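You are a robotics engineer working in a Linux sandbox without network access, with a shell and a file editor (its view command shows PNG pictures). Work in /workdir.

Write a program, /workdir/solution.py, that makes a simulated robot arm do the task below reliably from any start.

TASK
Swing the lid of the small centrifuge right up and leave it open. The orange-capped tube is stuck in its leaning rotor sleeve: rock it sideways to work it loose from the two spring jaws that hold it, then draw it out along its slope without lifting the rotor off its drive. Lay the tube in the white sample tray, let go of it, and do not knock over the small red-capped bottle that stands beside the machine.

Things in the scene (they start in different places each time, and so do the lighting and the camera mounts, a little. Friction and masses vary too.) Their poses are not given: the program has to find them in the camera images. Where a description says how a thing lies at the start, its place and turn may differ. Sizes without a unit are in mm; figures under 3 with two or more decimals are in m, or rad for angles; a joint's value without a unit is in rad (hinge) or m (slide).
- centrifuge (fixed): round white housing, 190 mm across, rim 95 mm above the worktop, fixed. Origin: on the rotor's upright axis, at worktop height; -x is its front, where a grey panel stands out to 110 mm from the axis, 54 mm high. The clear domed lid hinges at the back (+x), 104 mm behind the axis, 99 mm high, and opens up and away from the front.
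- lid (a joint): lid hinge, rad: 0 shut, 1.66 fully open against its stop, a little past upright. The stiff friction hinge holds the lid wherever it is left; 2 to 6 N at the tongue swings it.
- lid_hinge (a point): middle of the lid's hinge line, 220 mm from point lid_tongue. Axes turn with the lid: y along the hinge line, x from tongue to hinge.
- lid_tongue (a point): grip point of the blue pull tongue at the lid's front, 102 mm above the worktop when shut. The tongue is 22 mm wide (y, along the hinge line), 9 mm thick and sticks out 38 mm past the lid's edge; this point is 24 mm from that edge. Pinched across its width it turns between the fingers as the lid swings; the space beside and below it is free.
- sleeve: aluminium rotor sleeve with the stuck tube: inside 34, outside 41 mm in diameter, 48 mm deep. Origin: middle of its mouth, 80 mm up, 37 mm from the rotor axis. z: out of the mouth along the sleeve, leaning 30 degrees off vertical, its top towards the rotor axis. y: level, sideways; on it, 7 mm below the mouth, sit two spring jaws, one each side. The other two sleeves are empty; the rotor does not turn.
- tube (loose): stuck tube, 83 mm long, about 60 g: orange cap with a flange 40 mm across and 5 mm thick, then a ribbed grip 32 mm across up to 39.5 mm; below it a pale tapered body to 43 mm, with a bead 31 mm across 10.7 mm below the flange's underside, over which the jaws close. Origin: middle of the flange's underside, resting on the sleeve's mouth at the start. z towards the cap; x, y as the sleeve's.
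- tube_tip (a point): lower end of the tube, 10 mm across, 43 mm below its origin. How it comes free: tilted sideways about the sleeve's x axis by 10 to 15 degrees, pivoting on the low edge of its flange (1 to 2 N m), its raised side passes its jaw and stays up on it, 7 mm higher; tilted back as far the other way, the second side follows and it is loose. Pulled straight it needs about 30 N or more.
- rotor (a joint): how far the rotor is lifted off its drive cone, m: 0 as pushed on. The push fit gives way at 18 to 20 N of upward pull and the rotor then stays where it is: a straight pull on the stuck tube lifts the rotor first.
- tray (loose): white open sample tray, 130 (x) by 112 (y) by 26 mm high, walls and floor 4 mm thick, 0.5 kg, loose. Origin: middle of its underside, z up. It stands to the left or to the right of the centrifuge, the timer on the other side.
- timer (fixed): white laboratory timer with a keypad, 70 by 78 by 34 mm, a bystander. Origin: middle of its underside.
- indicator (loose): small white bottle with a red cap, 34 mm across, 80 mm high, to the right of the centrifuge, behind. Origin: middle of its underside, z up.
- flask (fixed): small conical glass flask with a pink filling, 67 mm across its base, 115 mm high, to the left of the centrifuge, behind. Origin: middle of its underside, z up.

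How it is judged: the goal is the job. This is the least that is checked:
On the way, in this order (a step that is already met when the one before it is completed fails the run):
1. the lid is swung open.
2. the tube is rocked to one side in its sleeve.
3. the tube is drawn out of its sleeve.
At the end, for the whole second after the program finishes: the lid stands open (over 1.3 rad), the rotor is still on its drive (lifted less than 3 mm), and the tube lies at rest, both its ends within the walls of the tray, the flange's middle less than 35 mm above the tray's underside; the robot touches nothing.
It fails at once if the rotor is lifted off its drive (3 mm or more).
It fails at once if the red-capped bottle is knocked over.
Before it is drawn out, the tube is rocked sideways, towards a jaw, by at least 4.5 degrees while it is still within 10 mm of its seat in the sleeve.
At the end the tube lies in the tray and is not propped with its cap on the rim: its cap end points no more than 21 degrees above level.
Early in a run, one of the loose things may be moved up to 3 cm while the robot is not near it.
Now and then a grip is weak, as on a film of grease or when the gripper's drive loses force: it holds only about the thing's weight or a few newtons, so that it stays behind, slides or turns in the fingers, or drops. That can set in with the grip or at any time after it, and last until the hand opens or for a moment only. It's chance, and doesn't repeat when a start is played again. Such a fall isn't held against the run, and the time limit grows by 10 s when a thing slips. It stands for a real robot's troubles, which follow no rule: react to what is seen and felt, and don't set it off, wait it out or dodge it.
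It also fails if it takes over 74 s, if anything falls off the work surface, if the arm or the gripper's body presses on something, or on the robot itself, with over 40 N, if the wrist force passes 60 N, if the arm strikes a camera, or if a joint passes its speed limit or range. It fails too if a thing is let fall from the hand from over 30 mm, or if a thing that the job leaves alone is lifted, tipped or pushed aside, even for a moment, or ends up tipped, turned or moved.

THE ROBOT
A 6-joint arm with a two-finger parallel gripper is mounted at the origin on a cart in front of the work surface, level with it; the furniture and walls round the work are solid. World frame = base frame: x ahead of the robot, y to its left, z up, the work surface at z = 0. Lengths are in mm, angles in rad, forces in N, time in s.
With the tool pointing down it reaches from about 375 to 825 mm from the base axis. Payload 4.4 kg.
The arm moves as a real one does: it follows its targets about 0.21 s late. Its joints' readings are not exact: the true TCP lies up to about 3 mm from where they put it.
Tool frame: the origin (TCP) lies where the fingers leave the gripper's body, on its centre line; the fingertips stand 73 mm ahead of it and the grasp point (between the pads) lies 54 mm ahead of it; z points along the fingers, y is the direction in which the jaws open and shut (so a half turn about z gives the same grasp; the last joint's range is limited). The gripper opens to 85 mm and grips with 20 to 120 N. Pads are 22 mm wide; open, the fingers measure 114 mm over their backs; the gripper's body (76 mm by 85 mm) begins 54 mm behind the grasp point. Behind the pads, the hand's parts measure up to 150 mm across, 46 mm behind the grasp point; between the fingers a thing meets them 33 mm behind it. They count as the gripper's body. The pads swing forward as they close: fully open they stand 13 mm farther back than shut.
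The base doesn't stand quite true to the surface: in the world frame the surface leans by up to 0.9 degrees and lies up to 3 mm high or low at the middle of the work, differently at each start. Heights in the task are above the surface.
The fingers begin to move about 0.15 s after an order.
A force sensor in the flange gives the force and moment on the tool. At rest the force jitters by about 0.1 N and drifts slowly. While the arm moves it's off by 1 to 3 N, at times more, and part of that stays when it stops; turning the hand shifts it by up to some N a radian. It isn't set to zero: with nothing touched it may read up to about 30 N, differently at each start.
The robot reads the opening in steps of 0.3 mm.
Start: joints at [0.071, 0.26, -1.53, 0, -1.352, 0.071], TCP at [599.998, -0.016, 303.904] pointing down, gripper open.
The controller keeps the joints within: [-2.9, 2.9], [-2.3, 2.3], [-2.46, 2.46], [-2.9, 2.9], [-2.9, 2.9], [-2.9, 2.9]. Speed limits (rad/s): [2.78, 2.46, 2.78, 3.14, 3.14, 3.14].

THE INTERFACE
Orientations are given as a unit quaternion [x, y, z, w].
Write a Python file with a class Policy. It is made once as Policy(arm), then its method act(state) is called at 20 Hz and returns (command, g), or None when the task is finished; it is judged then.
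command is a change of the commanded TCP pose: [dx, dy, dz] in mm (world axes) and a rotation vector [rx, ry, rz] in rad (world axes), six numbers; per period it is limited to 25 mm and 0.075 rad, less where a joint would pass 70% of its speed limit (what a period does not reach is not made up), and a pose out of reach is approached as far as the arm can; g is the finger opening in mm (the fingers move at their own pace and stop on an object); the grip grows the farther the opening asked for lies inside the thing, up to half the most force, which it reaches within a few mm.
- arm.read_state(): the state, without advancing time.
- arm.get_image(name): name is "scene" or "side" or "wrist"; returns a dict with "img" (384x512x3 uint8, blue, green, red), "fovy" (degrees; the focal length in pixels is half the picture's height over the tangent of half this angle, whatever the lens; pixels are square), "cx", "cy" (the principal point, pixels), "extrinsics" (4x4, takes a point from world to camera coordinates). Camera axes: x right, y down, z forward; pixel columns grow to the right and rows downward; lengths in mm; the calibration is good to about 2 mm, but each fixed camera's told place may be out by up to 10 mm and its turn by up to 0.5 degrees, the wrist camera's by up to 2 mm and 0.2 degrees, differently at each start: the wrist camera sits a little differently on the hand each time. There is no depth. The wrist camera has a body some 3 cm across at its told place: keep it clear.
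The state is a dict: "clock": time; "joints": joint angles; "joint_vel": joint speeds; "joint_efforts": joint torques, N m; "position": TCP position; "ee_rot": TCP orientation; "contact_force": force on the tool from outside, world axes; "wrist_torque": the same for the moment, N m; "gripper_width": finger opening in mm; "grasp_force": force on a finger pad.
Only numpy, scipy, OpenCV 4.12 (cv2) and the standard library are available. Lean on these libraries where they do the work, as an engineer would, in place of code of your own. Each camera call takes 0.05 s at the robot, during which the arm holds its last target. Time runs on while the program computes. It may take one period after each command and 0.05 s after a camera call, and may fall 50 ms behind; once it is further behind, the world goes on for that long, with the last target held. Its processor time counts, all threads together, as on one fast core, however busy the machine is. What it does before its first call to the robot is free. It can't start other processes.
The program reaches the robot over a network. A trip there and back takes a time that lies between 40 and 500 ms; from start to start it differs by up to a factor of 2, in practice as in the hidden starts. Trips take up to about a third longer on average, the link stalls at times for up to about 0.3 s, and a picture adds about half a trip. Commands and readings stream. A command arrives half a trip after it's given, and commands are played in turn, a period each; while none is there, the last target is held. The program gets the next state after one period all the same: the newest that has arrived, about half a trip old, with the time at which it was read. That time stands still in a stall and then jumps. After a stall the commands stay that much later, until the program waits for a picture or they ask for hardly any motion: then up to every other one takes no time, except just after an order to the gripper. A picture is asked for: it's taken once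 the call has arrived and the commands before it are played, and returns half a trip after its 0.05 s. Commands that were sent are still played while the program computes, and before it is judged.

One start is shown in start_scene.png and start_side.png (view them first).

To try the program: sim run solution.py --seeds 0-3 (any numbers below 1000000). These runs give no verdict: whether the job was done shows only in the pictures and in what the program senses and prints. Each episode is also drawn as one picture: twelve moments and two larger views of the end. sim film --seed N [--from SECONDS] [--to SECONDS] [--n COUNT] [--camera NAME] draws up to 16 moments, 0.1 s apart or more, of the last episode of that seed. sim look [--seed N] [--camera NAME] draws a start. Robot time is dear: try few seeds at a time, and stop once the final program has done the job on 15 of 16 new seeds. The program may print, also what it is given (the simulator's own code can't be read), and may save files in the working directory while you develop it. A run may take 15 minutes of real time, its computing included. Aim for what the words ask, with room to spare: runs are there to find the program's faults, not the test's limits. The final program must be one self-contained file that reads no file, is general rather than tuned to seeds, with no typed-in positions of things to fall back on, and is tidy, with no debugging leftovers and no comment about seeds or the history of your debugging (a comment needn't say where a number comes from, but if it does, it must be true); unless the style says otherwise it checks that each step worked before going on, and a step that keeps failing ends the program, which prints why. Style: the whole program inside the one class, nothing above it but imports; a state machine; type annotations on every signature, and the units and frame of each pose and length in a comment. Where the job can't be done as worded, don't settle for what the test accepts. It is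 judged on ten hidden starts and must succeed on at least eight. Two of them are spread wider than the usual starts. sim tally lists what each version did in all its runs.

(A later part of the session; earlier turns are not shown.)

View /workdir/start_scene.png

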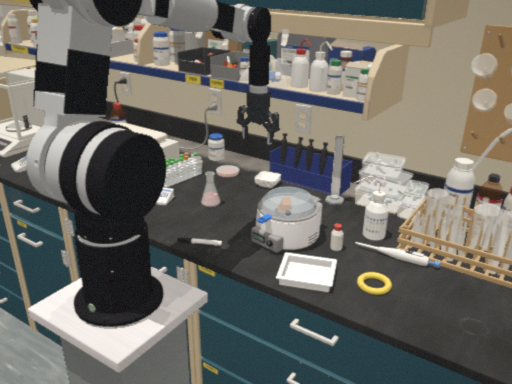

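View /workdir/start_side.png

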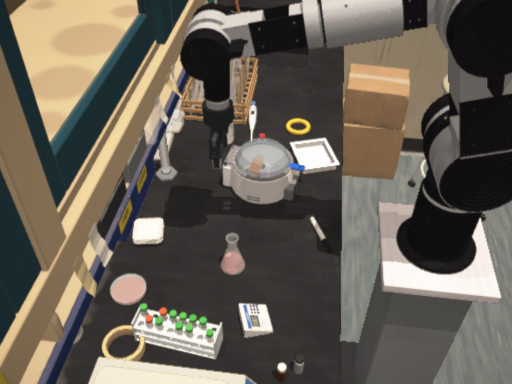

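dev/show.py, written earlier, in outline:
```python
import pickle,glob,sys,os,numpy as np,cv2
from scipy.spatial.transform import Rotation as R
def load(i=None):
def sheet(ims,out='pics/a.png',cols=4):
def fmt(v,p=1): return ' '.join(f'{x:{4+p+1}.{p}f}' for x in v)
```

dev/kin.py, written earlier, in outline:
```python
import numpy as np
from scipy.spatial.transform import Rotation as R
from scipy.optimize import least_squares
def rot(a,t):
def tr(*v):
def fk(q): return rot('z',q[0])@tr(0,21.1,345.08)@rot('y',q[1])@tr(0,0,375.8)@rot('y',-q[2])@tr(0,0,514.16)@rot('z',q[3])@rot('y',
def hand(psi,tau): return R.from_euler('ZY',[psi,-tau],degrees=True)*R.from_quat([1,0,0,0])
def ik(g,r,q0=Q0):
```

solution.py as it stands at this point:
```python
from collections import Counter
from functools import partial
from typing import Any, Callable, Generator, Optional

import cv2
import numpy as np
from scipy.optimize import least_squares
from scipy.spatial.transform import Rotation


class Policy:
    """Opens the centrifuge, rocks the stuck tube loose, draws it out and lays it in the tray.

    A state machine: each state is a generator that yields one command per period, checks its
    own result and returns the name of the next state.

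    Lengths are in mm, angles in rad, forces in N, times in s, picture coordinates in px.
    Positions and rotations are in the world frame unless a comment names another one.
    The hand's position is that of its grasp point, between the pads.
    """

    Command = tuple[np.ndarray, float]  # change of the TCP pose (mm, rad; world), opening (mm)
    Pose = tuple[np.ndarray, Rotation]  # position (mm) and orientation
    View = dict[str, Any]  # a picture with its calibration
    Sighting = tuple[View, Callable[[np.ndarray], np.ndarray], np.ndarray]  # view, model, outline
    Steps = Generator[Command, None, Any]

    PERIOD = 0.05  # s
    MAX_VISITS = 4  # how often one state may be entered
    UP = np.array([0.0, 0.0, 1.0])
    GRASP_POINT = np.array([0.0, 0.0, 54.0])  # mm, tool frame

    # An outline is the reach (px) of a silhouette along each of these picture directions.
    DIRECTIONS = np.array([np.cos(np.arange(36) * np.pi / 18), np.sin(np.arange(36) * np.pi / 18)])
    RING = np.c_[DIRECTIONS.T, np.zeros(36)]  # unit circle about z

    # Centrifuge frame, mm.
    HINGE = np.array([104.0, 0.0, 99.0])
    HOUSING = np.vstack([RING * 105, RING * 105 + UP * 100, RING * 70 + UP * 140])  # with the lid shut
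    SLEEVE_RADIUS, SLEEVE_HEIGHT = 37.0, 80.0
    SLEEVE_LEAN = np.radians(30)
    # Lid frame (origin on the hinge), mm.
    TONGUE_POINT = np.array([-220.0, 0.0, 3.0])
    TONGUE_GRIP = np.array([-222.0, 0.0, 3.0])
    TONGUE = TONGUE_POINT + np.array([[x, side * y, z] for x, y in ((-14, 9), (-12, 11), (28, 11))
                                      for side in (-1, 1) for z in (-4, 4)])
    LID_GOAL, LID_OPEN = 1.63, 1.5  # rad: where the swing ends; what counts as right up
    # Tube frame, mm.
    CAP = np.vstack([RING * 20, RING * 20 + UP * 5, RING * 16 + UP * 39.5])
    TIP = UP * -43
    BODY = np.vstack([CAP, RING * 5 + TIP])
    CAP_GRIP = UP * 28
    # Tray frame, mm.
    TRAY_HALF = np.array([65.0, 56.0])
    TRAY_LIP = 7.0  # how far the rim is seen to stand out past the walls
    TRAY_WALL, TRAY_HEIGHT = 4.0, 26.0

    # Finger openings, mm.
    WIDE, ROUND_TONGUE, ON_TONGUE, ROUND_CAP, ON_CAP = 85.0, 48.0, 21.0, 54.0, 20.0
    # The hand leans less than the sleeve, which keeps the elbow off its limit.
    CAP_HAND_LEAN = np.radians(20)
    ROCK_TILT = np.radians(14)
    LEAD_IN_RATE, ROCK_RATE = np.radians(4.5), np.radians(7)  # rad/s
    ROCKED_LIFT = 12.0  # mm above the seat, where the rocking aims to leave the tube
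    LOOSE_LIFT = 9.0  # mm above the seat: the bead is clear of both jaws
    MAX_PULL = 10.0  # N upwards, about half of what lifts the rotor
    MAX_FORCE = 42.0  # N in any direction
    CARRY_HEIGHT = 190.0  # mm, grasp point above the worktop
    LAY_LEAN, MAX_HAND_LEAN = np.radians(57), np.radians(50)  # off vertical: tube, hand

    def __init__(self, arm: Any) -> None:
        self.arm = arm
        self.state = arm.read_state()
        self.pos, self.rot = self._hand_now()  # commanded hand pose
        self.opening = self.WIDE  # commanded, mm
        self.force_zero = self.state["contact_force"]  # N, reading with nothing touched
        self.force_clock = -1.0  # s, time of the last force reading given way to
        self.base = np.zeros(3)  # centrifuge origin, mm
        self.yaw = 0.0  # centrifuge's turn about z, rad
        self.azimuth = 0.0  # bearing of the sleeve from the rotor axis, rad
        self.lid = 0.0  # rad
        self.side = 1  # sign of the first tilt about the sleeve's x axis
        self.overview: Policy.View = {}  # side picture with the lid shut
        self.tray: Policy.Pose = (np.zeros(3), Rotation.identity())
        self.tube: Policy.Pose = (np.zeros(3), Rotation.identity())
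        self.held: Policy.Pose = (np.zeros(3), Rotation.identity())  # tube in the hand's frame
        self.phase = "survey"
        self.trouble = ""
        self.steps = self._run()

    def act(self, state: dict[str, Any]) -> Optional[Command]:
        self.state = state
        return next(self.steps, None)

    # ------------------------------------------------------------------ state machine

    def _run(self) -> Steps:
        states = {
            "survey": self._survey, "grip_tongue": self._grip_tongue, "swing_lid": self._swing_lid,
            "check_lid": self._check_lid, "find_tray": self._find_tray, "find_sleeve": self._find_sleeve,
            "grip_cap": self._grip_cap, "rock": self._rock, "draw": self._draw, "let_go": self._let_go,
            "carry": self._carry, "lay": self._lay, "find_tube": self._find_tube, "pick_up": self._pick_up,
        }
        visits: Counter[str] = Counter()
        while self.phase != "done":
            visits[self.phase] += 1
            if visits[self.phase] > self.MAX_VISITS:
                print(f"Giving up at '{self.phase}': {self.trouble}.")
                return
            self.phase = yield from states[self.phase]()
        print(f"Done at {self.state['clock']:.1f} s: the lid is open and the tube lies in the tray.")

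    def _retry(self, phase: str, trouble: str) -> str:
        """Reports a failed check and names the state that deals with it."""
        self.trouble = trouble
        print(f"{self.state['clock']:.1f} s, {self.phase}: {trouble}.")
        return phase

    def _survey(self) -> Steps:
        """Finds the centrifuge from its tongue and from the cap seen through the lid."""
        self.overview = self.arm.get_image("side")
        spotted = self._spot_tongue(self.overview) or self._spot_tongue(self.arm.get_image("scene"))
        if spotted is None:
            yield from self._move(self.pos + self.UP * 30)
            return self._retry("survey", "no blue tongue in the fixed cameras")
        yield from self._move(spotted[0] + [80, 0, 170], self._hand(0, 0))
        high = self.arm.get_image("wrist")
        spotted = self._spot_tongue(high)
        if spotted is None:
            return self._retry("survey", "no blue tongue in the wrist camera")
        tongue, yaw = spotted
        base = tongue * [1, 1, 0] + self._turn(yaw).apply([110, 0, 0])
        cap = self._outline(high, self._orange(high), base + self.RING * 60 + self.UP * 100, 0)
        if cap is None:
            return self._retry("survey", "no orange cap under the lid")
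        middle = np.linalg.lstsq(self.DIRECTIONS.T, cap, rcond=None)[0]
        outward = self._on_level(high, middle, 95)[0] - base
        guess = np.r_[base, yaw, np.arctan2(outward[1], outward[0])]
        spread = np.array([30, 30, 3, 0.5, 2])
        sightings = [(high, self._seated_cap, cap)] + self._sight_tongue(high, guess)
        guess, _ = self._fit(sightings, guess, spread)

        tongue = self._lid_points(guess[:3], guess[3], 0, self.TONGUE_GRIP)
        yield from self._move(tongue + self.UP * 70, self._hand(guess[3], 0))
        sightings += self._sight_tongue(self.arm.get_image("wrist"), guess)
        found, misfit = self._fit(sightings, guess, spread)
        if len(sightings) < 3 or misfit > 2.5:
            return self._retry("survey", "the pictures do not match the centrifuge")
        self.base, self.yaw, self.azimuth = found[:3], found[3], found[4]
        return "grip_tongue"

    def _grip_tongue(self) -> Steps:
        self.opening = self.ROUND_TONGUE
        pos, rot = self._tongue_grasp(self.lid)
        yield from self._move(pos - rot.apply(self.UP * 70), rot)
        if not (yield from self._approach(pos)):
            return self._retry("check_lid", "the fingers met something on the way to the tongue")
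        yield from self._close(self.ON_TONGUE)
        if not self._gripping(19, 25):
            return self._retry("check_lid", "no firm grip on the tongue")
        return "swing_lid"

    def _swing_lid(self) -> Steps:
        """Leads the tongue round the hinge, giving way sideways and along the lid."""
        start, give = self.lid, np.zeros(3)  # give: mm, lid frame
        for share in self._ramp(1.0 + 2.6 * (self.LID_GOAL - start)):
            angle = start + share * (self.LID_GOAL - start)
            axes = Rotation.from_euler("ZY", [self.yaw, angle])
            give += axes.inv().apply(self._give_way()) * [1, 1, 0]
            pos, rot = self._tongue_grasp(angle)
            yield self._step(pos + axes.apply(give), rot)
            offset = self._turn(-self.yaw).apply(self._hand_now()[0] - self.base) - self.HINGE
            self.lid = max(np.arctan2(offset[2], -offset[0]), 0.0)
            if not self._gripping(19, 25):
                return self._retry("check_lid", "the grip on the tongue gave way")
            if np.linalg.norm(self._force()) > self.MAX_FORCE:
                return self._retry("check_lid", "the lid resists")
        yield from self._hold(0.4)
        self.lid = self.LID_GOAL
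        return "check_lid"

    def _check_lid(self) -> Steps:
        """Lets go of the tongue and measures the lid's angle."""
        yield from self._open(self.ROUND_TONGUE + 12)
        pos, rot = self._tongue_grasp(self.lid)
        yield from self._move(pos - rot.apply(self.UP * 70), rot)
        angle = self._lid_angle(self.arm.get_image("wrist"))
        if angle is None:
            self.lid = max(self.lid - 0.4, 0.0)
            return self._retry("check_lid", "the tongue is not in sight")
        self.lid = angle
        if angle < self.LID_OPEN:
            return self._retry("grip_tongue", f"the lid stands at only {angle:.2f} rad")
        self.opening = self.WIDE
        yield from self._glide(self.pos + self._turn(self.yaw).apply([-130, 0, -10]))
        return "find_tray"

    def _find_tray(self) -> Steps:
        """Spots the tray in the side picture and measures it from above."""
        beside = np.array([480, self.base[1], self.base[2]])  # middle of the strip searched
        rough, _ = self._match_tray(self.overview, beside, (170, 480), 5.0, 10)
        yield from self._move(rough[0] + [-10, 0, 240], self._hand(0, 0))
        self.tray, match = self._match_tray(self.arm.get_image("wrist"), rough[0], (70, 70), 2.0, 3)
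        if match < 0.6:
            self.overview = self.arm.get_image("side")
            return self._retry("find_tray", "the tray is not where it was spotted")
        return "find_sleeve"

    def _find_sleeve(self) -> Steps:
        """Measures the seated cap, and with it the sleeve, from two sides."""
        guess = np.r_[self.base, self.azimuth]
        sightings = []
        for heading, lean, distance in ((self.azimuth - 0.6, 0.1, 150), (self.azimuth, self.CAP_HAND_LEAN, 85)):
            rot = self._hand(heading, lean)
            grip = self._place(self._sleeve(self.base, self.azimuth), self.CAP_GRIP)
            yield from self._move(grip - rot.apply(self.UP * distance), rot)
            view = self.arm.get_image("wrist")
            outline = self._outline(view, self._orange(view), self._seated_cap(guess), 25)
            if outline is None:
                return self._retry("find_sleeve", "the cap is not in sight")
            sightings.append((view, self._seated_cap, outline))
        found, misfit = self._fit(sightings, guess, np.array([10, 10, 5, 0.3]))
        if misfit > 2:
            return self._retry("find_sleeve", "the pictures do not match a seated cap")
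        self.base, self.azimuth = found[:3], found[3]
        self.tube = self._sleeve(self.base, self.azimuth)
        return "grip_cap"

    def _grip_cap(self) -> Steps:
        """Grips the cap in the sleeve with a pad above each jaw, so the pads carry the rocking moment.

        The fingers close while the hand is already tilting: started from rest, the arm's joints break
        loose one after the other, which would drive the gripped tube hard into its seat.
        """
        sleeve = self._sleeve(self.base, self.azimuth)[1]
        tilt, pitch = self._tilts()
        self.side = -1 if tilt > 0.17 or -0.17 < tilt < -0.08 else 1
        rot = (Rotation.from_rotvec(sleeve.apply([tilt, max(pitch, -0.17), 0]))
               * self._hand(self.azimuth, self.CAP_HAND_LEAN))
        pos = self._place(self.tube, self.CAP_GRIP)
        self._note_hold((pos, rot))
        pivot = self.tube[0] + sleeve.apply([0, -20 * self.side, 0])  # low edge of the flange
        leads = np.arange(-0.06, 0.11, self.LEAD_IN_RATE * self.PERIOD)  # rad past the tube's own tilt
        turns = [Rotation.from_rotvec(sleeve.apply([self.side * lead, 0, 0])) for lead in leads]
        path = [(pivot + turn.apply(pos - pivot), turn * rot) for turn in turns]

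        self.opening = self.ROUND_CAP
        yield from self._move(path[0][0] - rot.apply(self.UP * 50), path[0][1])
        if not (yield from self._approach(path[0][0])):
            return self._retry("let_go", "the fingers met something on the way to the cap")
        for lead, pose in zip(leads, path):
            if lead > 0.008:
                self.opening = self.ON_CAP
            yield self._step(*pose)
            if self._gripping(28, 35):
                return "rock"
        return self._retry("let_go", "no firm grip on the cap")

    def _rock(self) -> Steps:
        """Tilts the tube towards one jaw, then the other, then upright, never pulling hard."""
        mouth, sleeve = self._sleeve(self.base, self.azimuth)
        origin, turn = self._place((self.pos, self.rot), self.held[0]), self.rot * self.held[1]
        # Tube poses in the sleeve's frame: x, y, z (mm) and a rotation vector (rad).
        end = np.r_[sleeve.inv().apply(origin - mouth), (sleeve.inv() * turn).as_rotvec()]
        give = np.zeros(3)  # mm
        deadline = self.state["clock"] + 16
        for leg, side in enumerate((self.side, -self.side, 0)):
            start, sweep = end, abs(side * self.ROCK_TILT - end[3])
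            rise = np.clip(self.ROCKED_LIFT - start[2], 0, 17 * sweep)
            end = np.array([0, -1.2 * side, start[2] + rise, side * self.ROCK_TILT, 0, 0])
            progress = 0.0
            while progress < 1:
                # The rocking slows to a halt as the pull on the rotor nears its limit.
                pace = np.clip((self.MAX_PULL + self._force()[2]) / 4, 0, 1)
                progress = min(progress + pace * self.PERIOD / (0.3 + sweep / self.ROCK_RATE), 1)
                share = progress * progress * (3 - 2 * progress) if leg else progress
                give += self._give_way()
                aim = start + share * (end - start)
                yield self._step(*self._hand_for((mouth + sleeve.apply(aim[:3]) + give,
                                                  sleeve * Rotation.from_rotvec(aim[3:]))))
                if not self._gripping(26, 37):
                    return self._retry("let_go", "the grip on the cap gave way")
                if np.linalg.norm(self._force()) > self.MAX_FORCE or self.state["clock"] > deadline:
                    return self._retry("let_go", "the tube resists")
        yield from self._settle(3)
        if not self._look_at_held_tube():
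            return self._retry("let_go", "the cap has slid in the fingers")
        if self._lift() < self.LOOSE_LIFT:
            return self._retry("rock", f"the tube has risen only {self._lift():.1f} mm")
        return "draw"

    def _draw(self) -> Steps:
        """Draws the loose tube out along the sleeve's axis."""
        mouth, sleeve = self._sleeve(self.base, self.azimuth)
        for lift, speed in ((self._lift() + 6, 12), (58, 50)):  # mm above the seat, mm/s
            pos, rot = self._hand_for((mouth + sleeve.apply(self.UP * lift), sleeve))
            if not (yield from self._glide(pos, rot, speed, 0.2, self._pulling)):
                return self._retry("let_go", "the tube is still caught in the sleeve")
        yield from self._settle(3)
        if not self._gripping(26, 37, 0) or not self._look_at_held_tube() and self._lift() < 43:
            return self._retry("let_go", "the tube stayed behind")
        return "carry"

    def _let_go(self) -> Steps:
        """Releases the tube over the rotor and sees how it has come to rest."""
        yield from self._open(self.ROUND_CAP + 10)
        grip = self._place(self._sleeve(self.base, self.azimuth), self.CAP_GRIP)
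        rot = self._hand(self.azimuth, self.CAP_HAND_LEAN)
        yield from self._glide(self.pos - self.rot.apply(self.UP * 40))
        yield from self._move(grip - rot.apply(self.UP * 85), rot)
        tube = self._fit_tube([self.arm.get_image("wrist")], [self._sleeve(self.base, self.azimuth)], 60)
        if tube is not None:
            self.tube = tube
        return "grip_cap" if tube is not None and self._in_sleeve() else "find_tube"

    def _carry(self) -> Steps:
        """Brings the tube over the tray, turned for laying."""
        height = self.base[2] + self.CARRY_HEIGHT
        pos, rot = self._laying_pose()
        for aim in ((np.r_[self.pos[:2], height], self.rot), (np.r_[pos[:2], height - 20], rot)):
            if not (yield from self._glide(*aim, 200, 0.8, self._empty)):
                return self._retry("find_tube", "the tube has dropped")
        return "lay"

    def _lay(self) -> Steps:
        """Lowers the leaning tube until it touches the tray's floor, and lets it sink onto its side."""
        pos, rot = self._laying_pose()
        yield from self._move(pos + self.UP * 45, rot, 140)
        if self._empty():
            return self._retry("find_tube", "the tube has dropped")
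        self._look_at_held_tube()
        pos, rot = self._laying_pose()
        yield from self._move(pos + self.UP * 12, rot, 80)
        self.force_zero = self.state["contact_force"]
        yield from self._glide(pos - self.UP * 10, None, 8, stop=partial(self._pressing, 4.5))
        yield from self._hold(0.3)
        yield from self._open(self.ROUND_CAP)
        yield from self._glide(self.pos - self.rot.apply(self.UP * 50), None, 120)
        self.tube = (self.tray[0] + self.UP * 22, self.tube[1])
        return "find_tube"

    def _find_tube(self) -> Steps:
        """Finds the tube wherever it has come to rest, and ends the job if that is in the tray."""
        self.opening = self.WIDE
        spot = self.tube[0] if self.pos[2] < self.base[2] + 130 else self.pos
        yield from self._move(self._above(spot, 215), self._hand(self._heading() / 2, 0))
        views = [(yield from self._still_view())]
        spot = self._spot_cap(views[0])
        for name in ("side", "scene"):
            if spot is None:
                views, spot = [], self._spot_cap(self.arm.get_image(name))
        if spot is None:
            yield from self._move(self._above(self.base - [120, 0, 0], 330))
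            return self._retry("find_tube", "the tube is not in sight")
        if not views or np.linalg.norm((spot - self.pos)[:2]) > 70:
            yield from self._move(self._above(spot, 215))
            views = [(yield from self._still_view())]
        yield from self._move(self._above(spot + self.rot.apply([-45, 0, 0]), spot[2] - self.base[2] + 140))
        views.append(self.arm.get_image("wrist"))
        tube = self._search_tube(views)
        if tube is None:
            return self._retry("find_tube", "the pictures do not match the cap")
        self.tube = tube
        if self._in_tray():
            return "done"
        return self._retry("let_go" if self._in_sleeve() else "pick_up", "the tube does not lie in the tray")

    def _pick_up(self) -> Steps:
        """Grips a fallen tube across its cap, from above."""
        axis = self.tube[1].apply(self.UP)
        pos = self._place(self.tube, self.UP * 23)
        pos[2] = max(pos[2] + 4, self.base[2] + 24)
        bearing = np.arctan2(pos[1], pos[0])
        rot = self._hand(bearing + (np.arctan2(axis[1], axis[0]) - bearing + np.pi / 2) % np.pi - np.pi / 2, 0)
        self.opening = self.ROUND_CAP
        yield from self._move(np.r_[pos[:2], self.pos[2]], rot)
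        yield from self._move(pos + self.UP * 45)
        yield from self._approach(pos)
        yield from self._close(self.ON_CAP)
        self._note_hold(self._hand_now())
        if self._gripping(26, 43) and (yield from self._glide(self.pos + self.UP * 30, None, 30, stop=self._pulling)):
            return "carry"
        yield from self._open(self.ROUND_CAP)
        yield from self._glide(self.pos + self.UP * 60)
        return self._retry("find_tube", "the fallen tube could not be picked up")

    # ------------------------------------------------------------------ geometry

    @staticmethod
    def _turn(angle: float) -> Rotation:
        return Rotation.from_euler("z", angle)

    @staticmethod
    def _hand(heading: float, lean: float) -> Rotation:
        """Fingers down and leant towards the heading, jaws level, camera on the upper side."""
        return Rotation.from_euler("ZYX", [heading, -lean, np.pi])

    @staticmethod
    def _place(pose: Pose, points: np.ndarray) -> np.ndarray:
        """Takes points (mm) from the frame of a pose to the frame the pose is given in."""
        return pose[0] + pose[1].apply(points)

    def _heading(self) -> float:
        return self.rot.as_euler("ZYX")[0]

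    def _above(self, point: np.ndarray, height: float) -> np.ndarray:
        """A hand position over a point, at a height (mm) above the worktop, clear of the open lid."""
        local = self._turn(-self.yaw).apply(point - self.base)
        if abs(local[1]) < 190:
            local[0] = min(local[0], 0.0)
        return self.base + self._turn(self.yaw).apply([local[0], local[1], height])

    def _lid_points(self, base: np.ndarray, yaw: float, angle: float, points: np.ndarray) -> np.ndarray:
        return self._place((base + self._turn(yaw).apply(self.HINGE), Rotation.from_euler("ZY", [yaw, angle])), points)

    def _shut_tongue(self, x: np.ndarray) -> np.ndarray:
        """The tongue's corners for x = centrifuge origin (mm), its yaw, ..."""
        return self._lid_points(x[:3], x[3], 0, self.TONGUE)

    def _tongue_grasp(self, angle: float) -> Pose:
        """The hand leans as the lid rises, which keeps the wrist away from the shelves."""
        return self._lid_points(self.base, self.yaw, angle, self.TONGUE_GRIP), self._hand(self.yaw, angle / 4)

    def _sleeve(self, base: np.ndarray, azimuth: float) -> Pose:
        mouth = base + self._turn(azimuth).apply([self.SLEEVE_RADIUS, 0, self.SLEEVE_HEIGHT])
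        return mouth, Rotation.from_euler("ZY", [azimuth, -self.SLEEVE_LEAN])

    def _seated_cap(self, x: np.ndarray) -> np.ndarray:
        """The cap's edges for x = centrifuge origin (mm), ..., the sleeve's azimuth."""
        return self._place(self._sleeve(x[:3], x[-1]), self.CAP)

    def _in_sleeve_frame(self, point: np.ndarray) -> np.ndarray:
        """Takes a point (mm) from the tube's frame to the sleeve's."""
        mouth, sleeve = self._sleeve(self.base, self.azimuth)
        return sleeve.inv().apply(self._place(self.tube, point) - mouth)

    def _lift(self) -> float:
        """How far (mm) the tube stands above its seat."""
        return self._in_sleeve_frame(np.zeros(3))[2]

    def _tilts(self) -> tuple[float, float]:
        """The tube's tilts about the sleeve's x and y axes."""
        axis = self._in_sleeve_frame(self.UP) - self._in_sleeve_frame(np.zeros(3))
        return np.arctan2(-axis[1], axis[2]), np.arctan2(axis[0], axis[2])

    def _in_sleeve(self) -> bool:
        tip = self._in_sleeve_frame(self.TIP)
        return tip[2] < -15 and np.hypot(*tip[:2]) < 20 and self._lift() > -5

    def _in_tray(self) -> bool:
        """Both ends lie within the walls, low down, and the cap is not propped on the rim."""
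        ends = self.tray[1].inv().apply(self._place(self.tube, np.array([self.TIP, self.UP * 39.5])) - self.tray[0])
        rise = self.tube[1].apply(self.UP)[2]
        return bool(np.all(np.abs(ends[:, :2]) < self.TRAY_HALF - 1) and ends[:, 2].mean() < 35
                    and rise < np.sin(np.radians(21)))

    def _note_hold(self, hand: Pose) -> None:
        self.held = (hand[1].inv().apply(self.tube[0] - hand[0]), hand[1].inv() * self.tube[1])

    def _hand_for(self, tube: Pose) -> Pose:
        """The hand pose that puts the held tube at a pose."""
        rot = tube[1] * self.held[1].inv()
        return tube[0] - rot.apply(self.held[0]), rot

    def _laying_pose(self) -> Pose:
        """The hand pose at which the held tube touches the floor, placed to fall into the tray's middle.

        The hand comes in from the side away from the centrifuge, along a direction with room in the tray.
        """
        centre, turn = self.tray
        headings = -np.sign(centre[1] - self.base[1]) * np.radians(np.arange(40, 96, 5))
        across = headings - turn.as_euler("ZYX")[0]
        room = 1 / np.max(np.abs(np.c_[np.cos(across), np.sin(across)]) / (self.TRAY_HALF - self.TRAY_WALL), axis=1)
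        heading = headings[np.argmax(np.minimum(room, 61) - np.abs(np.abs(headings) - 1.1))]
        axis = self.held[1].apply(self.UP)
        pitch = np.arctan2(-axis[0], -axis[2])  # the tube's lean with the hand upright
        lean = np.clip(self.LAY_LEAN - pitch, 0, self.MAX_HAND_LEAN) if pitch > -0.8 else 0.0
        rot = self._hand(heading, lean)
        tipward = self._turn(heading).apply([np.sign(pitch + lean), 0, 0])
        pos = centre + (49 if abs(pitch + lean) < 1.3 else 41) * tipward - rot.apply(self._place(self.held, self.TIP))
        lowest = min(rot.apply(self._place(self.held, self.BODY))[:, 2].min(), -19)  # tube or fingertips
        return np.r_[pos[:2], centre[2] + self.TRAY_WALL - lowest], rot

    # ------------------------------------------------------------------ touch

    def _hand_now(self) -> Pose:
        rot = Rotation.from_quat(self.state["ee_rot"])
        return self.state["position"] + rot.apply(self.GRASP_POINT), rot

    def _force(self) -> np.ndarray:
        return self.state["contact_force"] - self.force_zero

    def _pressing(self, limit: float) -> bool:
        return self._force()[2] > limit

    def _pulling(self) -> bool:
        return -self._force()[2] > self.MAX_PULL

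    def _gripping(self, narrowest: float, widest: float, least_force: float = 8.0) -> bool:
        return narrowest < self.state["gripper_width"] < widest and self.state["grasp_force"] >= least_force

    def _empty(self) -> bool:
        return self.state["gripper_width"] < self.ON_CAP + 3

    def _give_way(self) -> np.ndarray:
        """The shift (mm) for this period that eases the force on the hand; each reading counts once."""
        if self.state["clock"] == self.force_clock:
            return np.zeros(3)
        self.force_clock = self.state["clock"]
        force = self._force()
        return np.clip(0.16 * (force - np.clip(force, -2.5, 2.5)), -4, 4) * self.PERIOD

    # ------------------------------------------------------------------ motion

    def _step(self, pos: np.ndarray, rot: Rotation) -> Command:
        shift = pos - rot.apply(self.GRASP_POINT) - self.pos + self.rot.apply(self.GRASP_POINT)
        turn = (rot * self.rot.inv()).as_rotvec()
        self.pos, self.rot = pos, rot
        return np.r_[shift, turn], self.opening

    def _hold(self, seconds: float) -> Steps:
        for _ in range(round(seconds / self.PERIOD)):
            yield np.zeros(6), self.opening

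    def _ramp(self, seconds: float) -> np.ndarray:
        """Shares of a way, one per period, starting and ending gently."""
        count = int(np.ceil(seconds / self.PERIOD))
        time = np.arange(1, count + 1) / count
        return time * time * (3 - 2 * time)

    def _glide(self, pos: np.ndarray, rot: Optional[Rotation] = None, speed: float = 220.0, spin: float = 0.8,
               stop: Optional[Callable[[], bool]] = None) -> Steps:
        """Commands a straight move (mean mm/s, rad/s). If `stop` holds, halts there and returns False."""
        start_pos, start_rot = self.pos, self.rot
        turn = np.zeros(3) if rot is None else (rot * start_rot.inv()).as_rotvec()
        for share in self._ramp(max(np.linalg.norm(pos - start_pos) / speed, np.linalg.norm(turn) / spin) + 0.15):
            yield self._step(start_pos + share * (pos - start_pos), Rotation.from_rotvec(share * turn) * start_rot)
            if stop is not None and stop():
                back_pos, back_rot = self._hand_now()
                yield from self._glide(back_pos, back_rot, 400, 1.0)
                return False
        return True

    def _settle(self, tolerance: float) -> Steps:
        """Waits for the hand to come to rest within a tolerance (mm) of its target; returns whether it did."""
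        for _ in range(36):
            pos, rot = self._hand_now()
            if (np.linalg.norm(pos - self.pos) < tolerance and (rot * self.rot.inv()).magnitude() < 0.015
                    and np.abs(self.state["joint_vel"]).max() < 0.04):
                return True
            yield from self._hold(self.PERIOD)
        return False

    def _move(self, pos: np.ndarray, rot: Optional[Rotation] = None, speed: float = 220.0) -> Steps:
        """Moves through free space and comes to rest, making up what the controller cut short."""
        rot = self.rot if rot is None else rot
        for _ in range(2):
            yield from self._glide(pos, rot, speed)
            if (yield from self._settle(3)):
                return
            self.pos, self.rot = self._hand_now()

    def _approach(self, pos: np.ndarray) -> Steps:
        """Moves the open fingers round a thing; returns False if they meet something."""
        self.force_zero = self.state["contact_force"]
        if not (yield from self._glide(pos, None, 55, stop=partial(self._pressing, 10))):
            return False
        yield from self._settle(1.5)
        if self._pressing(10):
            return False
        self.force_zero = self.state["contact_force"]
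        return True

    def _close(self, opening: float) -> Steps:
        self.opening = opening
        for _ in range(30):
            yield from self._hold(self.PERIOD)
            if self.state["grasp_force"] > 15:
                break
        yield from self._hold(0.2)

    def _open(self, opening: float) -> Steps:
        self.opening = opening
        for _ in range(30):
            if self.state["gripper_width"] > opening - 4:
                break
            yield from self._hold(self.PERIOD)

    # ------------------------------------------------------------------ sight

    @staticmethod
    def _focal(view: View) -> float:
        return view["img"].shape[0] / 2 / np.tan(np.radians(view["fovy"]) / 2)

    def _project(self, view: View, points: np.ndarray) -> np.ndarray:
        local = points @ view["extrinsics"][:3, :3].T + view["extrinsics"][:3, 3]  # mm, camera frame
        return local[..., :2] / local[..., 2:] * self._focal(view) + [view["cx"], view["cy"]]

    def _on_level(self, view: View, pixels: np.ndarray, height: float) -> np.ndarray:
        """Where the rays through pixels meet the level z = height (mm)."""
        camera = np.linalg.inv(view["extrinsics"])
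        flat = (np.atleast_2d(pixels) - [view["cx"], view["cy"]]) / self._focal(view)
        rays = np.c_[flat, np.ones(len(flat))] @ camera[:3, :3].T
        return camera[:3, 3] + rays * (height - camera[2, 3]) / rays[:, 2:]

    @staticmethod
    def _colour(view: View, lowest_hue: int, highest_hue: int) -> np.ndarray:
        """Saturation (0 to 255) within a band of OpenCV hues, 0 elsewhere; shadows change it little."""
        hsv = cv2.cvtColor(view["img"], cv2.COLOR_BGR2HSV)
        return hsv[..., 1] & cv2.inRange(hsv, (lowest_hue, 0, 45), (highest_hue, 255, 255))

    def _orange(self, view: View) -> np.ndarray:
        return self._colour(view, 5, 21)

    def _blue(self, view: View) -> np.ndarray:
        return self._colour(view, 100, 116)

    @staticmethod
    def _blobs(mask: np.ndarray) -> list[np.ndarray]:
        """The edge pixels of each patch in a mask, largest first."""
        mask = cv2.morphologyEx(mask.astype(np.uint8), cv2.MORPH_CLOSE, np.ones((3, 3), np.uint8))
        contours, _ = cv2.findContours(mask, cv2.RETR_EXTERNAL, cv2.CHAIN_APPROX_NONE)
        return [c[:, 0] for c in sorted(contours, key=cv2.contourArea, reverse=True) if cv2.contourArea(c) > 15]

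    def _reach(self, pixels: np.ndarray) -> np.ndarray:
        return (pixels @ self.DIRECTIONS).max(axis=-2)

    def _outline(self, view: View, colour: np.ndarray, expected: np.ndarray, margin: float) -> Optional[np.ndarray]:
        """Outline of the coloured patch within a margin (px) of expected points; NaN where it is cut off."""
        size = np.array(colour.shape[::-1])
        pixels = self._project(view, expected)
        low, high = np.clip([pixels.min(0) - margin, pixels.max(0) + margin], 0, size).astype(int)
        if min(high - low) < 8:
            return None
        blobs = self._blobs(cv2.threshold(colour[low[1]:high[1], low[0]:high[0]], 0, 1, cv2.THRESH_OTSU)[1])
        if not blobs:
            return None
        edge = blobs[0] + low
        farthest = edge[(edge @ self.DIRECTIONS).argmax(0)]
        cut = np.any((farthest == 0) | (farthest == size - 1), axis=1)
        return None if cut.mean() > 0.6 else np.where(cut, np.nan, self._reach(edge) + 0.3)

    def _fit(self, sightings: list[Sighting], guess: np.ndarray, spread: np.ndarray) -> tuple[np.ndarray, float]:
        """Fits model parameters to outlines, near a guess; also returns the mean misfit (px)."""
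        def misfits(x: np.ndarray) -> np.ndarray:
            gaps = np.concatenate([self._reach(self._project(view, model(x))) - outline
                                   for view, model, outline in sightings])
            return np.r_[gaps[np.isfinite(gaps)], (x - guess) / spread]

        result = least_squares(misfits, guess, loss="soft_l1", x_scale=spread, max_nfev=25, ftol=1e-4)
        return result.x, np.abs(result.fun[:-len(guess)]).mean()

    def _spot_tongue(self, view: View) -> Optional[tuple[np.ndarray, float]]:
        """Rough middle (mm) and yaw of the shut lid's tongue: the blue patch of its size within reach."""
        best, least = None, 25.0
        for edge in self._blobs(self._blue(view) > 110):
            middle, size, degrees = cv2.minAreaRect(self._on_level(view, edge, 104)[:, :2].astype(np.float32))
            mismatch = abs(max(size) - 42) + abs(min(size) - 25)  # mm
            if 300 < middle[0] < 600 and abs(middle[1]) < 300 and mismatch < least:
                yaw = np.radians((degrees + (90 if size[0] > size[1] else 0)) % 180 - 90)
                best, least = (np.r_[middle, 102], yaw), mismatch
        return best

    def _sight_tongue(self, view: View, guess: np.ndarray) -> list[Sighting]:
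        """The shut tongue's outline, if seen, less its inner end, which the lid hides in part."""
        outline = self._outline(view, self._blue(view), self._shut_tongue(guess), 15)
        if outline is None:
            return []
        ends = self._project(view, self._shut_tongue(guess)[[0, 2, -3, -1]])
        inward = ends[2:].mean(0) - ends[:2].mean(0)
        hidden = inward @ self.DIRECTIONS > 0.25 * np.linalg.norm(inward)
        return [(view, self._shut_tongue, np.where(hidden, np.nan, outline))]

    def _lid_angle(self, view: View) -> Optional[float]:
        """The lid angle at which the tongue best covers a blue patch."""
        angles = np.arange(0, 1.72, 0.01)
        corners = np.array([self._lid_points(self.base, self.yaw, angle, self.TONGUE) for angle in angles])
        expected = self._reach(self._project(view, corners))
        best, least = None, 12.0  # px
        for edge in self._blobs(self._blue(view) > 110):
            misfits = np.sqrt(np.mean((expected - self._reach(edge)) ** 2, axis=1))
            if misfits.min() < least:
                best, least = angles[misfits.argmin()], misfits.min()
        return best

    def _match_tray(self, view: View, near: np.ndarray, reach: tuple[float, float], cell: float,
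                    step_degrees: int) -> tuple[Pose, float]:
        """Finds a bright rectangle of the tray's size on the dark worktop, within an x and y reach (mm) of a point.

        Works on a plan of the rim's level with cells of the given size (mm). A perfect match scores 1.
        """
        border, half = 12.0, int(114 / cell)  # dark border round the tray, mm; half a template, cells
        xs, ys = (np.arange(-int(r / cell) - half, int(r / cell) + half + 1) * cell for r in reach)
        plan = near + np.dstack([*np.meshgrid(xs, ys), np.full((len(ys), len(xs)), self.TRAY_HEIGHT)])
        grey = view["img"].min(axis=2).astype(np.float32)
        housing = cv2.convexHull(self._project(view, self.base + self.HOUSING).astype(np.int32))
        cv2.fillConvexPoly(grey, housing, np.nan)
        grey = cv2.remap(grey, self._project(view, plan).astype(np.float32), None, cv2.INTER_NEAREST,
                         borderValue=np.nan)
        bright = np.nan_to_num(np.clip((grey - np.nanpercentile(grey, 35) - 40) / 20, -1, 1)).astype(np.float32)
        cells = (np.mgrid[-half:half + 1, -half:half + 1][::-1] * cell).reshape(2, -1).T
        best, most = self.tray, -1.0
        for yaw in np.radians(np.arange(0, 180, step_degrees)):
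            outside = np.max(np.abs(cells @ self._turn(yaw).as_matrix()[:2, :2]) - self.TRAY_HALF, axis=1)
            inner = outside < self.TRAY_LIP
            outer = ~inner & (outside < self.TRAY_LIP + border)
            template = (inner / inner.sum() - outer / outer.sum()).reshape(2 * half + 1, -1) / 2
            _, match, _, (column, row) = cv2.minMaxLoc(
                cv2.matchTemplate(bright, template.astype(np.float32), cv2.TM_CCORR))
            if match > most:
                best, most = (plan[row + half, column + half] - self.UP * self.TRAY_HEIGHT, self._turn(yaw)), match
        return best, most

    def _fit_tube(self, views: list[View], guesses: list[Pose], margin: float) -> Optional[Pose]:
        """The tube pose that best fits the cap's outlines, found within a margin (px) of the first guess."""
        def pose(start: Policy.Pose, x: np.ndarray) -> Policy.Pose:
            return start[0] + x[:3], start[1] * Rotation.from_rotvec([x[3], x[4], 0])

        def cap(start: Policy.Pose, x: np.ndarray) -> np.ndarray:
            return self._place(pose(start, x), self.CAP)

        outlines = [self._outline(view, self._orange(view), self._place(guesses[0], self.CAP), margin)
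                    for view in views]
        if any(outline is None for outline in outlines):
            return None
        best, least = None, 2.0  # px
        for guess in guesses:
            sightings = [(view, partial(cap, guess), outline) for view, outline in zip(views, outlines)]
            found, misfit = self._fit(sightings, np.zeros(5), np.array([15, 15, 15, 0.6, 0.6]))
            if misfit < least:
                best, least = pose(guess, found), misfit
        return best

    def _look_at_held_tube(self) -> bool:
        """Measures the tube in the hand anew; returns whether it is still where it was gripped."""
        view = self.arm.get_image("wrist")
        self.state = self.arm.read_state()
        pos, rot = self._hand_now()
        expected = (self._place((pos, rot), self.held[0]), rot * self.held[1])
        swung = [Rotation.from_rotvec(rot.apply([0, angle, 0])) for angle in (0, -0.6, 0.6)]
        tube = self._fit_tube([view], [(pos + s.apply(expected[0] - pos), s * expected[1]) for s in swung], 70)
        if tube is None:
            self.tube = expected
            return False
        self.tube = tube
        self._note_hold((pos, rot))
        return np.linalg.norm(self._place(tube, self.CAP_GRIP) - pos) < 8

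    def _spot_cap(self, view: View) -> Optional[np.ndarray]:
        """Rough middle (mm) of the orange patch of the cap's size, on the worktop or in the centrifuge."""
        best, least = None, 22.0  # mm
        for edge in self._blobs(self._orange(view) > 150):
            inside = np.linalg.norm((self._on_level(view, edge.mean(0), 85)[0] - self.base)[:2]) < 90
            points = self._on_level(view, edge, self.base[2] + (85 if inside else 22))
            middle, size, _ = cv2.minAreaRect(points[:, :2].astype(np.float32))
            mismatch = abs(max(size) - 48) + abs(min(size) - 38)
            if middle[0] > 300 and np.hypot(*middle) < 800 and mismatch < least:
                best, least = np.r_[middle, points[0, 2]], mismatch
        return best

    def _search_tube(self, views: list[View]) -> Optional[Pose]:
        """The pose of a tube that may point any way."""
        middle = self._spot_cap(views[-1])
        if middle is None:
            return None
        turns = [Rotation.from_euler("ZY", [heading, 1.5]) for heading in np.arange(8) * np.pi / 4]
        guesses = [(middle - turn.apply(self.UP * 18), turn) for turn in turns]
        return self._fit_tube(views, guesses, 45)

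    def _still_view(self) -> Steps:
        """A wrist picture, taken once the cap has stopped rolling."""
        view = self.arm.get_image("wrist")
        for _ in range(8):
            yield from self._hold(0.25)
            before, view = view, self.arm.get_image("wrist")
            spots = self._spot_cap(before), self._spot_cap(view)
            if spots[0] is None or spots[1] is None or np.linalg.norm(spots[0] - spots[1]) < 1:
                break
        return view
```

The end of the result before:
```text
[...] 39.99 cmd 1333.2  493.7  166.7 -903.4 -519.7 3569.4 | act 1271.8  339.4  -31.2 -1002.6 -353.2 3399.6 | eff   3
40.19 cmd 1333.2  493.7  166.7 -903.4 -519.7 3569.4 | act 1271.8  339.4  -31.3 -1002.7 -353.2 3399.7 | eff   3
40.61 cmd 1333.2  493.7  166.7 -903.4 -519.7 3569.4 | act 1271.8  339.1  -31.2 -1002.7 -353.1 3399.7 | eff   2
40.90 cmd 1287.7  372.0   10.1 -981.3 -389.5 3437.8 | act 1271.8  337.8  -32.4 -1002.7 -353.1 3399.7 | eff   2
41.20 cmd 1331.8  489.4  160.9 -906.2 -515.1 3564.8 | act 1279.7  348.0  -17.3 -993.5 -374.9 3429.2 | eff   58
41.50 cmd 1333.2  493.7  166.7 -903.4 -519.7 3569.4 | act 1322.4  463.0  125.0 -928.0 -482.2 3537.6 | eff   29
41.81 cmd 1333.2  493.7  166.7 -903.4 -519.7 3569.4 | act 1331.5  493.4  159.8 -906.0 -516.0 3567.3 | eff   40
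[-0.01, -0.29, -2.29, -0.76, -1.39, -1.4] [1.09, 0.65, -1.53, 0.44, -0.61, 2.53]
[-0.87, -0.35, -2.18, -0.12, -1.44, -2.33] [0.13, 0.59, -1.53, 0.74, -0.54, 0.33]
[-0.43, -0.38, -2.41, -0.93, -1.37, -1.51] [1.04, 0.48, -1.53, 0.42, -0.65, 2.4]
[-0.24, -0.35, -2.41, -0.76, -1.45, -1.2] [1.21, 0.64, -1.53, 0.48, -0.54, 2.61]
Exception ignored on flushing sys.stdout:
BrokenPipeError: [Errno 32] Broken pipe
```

```bash
cd /workdir; python3 - <<'E'
s=open('solution.py').read()
def rep(a,b):
    global s
    assert s.count(a)==1,(a,s.count(a)); s=s.replace(a,b)
rep("MAX_FORCE = 42.0","MAX_FORCE = 48.0")
rep('''        for leg, side in enumerate((self.side, -self.side, 0)):
            start, sweep = end, abs(side * self.ROCK_TILT - end[3])
            rise = np.clip(self.ROCKED_LIFT - start[2], 0, 20 * sweep)
'''.replace("20 * sweep","17 * sweep"),'''        ceiling = max(aim[2], self.ROCKED_LIFT)
        # The tube rises by a lever (mm) times the angle swept: about the flange's edge, then about a jaw.
        for leg, (side, lever) in enumerate(((self.side, 17.5), (-self.side, 20), (0, 20))):
            start, sweep = aim, abs(side * self.ROCK_TILT - aim[3])
''')
rep("        end = np.r_[sleeve","        aim = np.r_[sleeve")
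rep("start[2] + rise,","start[2] + lever * sweep,")
rep("                aim = start + share * (end - start)\n","                aim = start + share * (end - start)\n                aim[2] = min(aim[2], ceiling)\n")
a=s.index("    def _draw"); b=s.index("    def _let_go")
s=s[:a]+'''    def _draw(self) -> Steps:
        """Draws the loose tube out along the sleeve's axis."""
        free = ((yield from self._slide(self._lift() + 6, 12, self._pulling))
                and (yield from self._slide(self.DRAWN_LIFT, 50, self._pulling)))
        yield from self._settle(3)
        if self._empty():
            return self._retry("let_go", "the tube stayed behind")
        self._look_at_held_tube()
        if free and self._in_sleeve_frame(self.TIP)[2] > 3:
            return "carry"
        if self._lift() > self.ROCKED_LIFT:
            yield from self._slide(self.ROCKED_LIFT, 20, partial(self._pressing, 6))
        return self._retry("let_go", "the tube did not come clear of the sleeve")

'''+s[b:]
rep('''    def _approach(self, pos: np.ndarray) -> Steps:
        """Moves the open fingers round a thing; returns False if they meet something."""
''','''    def _slide(self, lift: float, speed: float, stop: Callable[[], bool]) -> Steps:
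        """Moves the held tube along the sleeve's axis to a lift (mm) above its seat, at a speed (mm/s)."""
        mouth, sleeve = self._sleeve(self.base, self.azimuth)
        pos, rot = self._hand_for((mouth + sleeve.apply(self.UP * lift), sleeve))
        return (yield from self._glide(pos, rot, speed, 0.2, stop))

    def _approach(self, pos: np.ndarray, speed: float = 55.0) -> Steps:
        """Moves the open fingers round a thing (mm/s); returns False if they meet something."""
''')
rep("None, 55, stop","None, speed, stop")
rep("    MAX_PULL =","    DRAWN_LIFT = 58.0  # mm above the seat: the tip is well out of the sleeve\n    MAX_PULL =")
rep('''        for aim in ((np.r_[self.pos[:2], height], self.rot), (np.r_[pos[:2], height - 20], rot)):
            if not (yield from self._glide(*aim, 200, 0.8, self._empty)):
                return self._retry("find_tube", "the tube has dropped")
        return "lay"
''','''        for aim in ((np.r_[self.pos[:2], height], self.rot), (np.r_[pos[:2], height - 20], rot)):
            if not (yield from self._glide(*aim, 170, 0.5, self._empty)):
                return self._retry("find_tube", "the tube has dropped")
        if not (yield from self._settle(4)):
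            self.pos, self.rot = self._hand_now()
        return "lay"
''')
rep('''        yield from self._move(pos + self.UP * 45)
        yield from self._approach(pos)
''','''        yield from self._move(pos + self.UP * 35)
        yield from self._approach(pos, 11)
''')
rep("[-45, 0, 0]","[-35, 0, 0]")
rep('''        views.append(self.arm.get_image("wrist"))
''','''        views.append(self.arm.get_image("wrist"))
        tray, match = self._match_tray(views[0], self.tray[0], (40, 40), 2.0, 3)
        if match > 0.7:
            self.tray = tray
''')
rep("np.array([480, self.base[1], self.base[2]])  # middle","self.base - [70, 0, 0]  # middle")
rep("(170, 480)","(190, 520)")
rep("middle[0] > 300 and","middle[0] > 280 and")
open('solution.py','w').write(s)
E
cat > dev/off1.py <<'E'
import sys,time; sys.path.insert(0,'dev'); sys.path.insert(0,'.')
from show import *
from kin import *
from solution import Policy
P=Policy.__new__(Policy); P.tray=(np.zeros(3),R.identity())
for i in '216770350 216898070 216897899 216898158 216898864'.split():
    ims,log,_,ex=load(i); P.base=ex['base']; v=ims[-2][1]
    t,m=P._match_tray(v,ex['tray'][0],(40,40),2.,3)
    V=[]
    for n,d,st in ims[5:]:
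        h=cv2.cvtColor(d['img'],cv2.COLOR_BGR2HSV); e=P._blobs(P._orange(d)>150)[0]; k=np.zeros(h.shape[:2],np.uint8); cv2.fillPoly(k,[e],1); V.append(np.percentile(h[k>0],[2,98],axis=0))
    V=np.array(V); print(i,t[0]-ex['tray'][0],round(m,2),V[:,0].min(0),V[:,1].max(0),'grip',[l[0]['grasp_force'].__round__() for l in log if l[4]=='swing_lid'][0],P._spot_cap(ims[-3][1])-P._spot_cap(ims[-2][1]))
h=cv2.cvtColor(ims[-1][1]['img'],cv2.COLOR_BGR2HSV); print([(len(e),np.median(h[e[:,1],e[:,0]],0)) for e in P._blobs(P._orange(ims[-1][1])>150)])
side=ims[0][1]; L=[]
for s in range(20):
    v=dict(side); v['img']=cv2.imread(f'data/look_side_{s}.png'); t=P._spot_tongue(v)
    P.base=t[0]*[1,1,0]+[110,0,0]; tr,m=P._match_tray(v,P.base-[70,0,0],(190,520),5.,10)
    w=dict(v); w['img']=v['img'].copy(); c=P._project(v,P._place(tr,np.array([[80,70,26],[80,-70,26],[-80,-70,26],[-80,70,26.]]))).astype(np.int32); cv2.fillPoly(w['img'],[c],(45,45,45))
    tr2,m2=P._match_tray(w,P.base-[70,0,0],(190,520),5.,10)
    print(s,t[0],tr[0],round(m,2),'| next',tr2[0],round(m2,2))
# joint speeds and ranges on the carry
P.base=np.zeros(3); lim=np.array([2.78,2.46,2.78,3.14,3.14,3.14])
for cx,cy,az,tx,ty,hd in [(560,-40,37,374,292,-60),(520,-150,70,350,130,-40),(520,-150,70,350,130,-95),(580,80,80,480,380,-95),(490,0,20,350,220,-40),(490,0,20,350,-220,40),(580,100,30,400,-130,95),(520,-150,30,420,-400,95),(520,0,65,340,300,-95)]:
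    P.rot=P._hand(np.radians(az),.3); P.pos=np.array([cx-7*np.cos(np.radians(az)),cy-7*np.sin(np.radians(az)),190.]); P.opening=0; q=ik(P.pos,P.rot)[0]; Q=[q]
    r=P._hand(np.radians(hd),.8); g=np.array([tx,ty,170.])-r.apply([0,0,1])*[20,20,0]
    def run(gen):
        for _ in gen: Q.append(ik(P.pos,P.rot,Q[-1])[0])
    run(P._glide(g,r,170,.5)); n=len(Q); run(P._glide(g*[1,1,0]+[0,0,45])); run(P._glide(P.pos-r.apply([0,0,50]))); run(P._glide(np.array([tx,ty,215.]),P._hand(np.radians(hd/2),0)))
    Q=np.array(Q); S=np.abs(np.diff(Q,axis=0))/.05/lim; print((cx,cy,az,tx,ty,hd),n*.05,'speed',S[:n].max().round(2),S[n:].max().round(2),'j3',Q[:,2].min().round(2),'j5',Q[:,4].max().round(2),'j6',np.abs(Q[:,5]).max().round(2))
E
python3 dev/off1.py
```

```text
216770350 [ 0.0  0.0  0.0] 0.86 [  10.0  171.0  113.0] [  12.0  199.1  238.0] grip 26 [-0.3  0.2  0.0]
216898070 [ 2.0  2.0  0.0] 0.83 [   9.0  143.0  121.0] [  12.0  185.0  244.0] grip 26 [ 0.2  0.0  0.0]
216897899 [ 0.0  0.0  0.0] 0.86 [  10.0  168.5  101.0] [  12.0  200.1  236.0] grip 27 [ 0.1 -0.1  0.0]
216898158 [ 0.0  0.0  0.0] 0.79 [  10.0  168.0  101.0] [  12.0  197.0  240.0] grip 26 [ 0.2 -0.1  0.0]
216898864 [ 0.0  0.0  0.0] 0.78 [   8.0  146.0  124.0] [  13.0  183.0  229.0] grip 28 [ 0.3  0.1  0.0]
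[(222, array([  10.0,  166.0,  184.5])), (66, array([   9.0,  159.0,   84.0]))]
0 [452.2 -15.1 102.0] [ 392.2 -270.1    0.0] 0.65 | next [ 607.2  389.9    0.0] 0.51
1 [ 490.0   42.8  102.0] [ 415.0  257.8    0.0] 0.7 | next [ 605.0  387.8    0.0] 0.56
2 [459.1 -23.8 102.0] [ 459.1 -258.8    0.0] 0.68 | next [ 589.1  376.2    0.0] 0.53
3 [ 422.4 -208.1  102.0] [ 457.4  216.9    0.0] 0.69 | next [ 617.4  111.9    0.0] 0.33
4 [459.3 -21.8 102.0] [ 359.3  303.2    0.0] 0.7 | next [ 609.3  393.2    0.0] 0.57
5 [ 488.2   26.6  102.0] [ 433.2 -298.4    0.0] 0.66 | next [ 598.2  376.6    0.0] 0.55
6 [ 448.3 -123.3  102.0] [ 613.3  361.7    0.0] 0.57 | next [ 448.3 -398.3    0.0] 0.51
7 [ 468.1   19.1  102.0] [ 378.1  239.1    0.0] 0.64 | next [ 623.1  394.1    0.0] 0.54
8 [437.8 -15.0 102.0] [ 452.8  275.0    0.0] 0.69 | next [ 582.8  355.0    0.0] 0.56
9 [481.3 -74.6 102.0] [ 411.3 -294.6    0.0] 0.52 | next [ 606.3  370.4    0.0] 0.5
10 [ 465.9 -152.7  102.0] [ 475.9  252.3    0.0] 0.67 | next [ 620.9  367.3    0.0] 0.5
11 [507.0 -77.6 102.0] [ 507.0  257.4    0.0] 0.65 | next [ 617.0  372.4    0.0] 0.54
12 [ 428.2   47.8  102.0] [ 473.2 -242.2    0.0] 0.68 | next [ 593.2  382.8    0.0] 0.57
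13 [ 481.7   53.9  102.0] [ 581.7  383.9    0.0] 0.57 | next [ 446.7 -356.1    0.0] 0.54
14 [495.8 -66.1 102.0] [ 460.8  293.9    0.0] 0.71 | next [ 600.8  378.9    0.0] 0.56
15 [ 424.8   66.1  102.0] [ 394.8  236.1    0.0] 0.67 | next [ 579.8  401.1    0.0] 0.57
16 [525.5 -75.4 102.0] [ 525.5 -325.4    0.0] 0.61 | next [ 615.5  369.6    0.0] 0.56
17 [ 514.5 -169.0  102.0] [ 374.5  181.0    0.0] 0.67 | next [ 494.5 -379.0    0.0] 0.51
18 [ 471.1   14.0  102.0] [ 406.1  319.0    0.0] 0.67 | next [ 606.1  369.0    0.0] 0.56
19 [456.7  -9.0 102.0] [ 461.7  326.0    0.0] 0.69 | next [ 611.7  371.0    0.0] 0.57
(560, -40, 37, 374, 292, -60) 3.7 speed 0.65 0.5 j3 -2.41 j5 -0.72 j6 2.59
(520, -150, 70, 350, 130, -40) 4.15 speed 0.79 0.72 j3 -2.79 j5 -0.7 j6 2.59
(520, -150, 70, 350, 130, -95) 6.0 speed 0.62 0.47 j3 -2.57 j5 -0.72 j6 2.77
(580, 80, 80, 480, 380, -95) 6.3500000000000005 speed 0.52 0.37 j3 -2.17 j5 -0.69 j6 2.66
(490, 0, 20, 350, 220, -40) 2.5500000000000003 speed 0.66 0.64 j3 -2.56 j5 -0.8 j6 2.58
(490, 0, 20, 350, -220, 40) 1.8 speed 0.56 0.67 j3 -2.31 j5 -0.92 j6 2.38
(580, 100, 30, 400, -130, 95) 2.7 speed 0.42 0.5 j3 -2.07 j5 -0.91 j6 2.58
(520, -150, 30, 420, -400, 95) 2.7 speed 0.31 0.37 j3 -1.95 j5 -1.03 j6 2.62
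(520, 0, 65, 340, 300, -95) 5.8500000000000005 speed 0.55 0.37 j3 -2.43 j5 -0.77 j6 2.82
```

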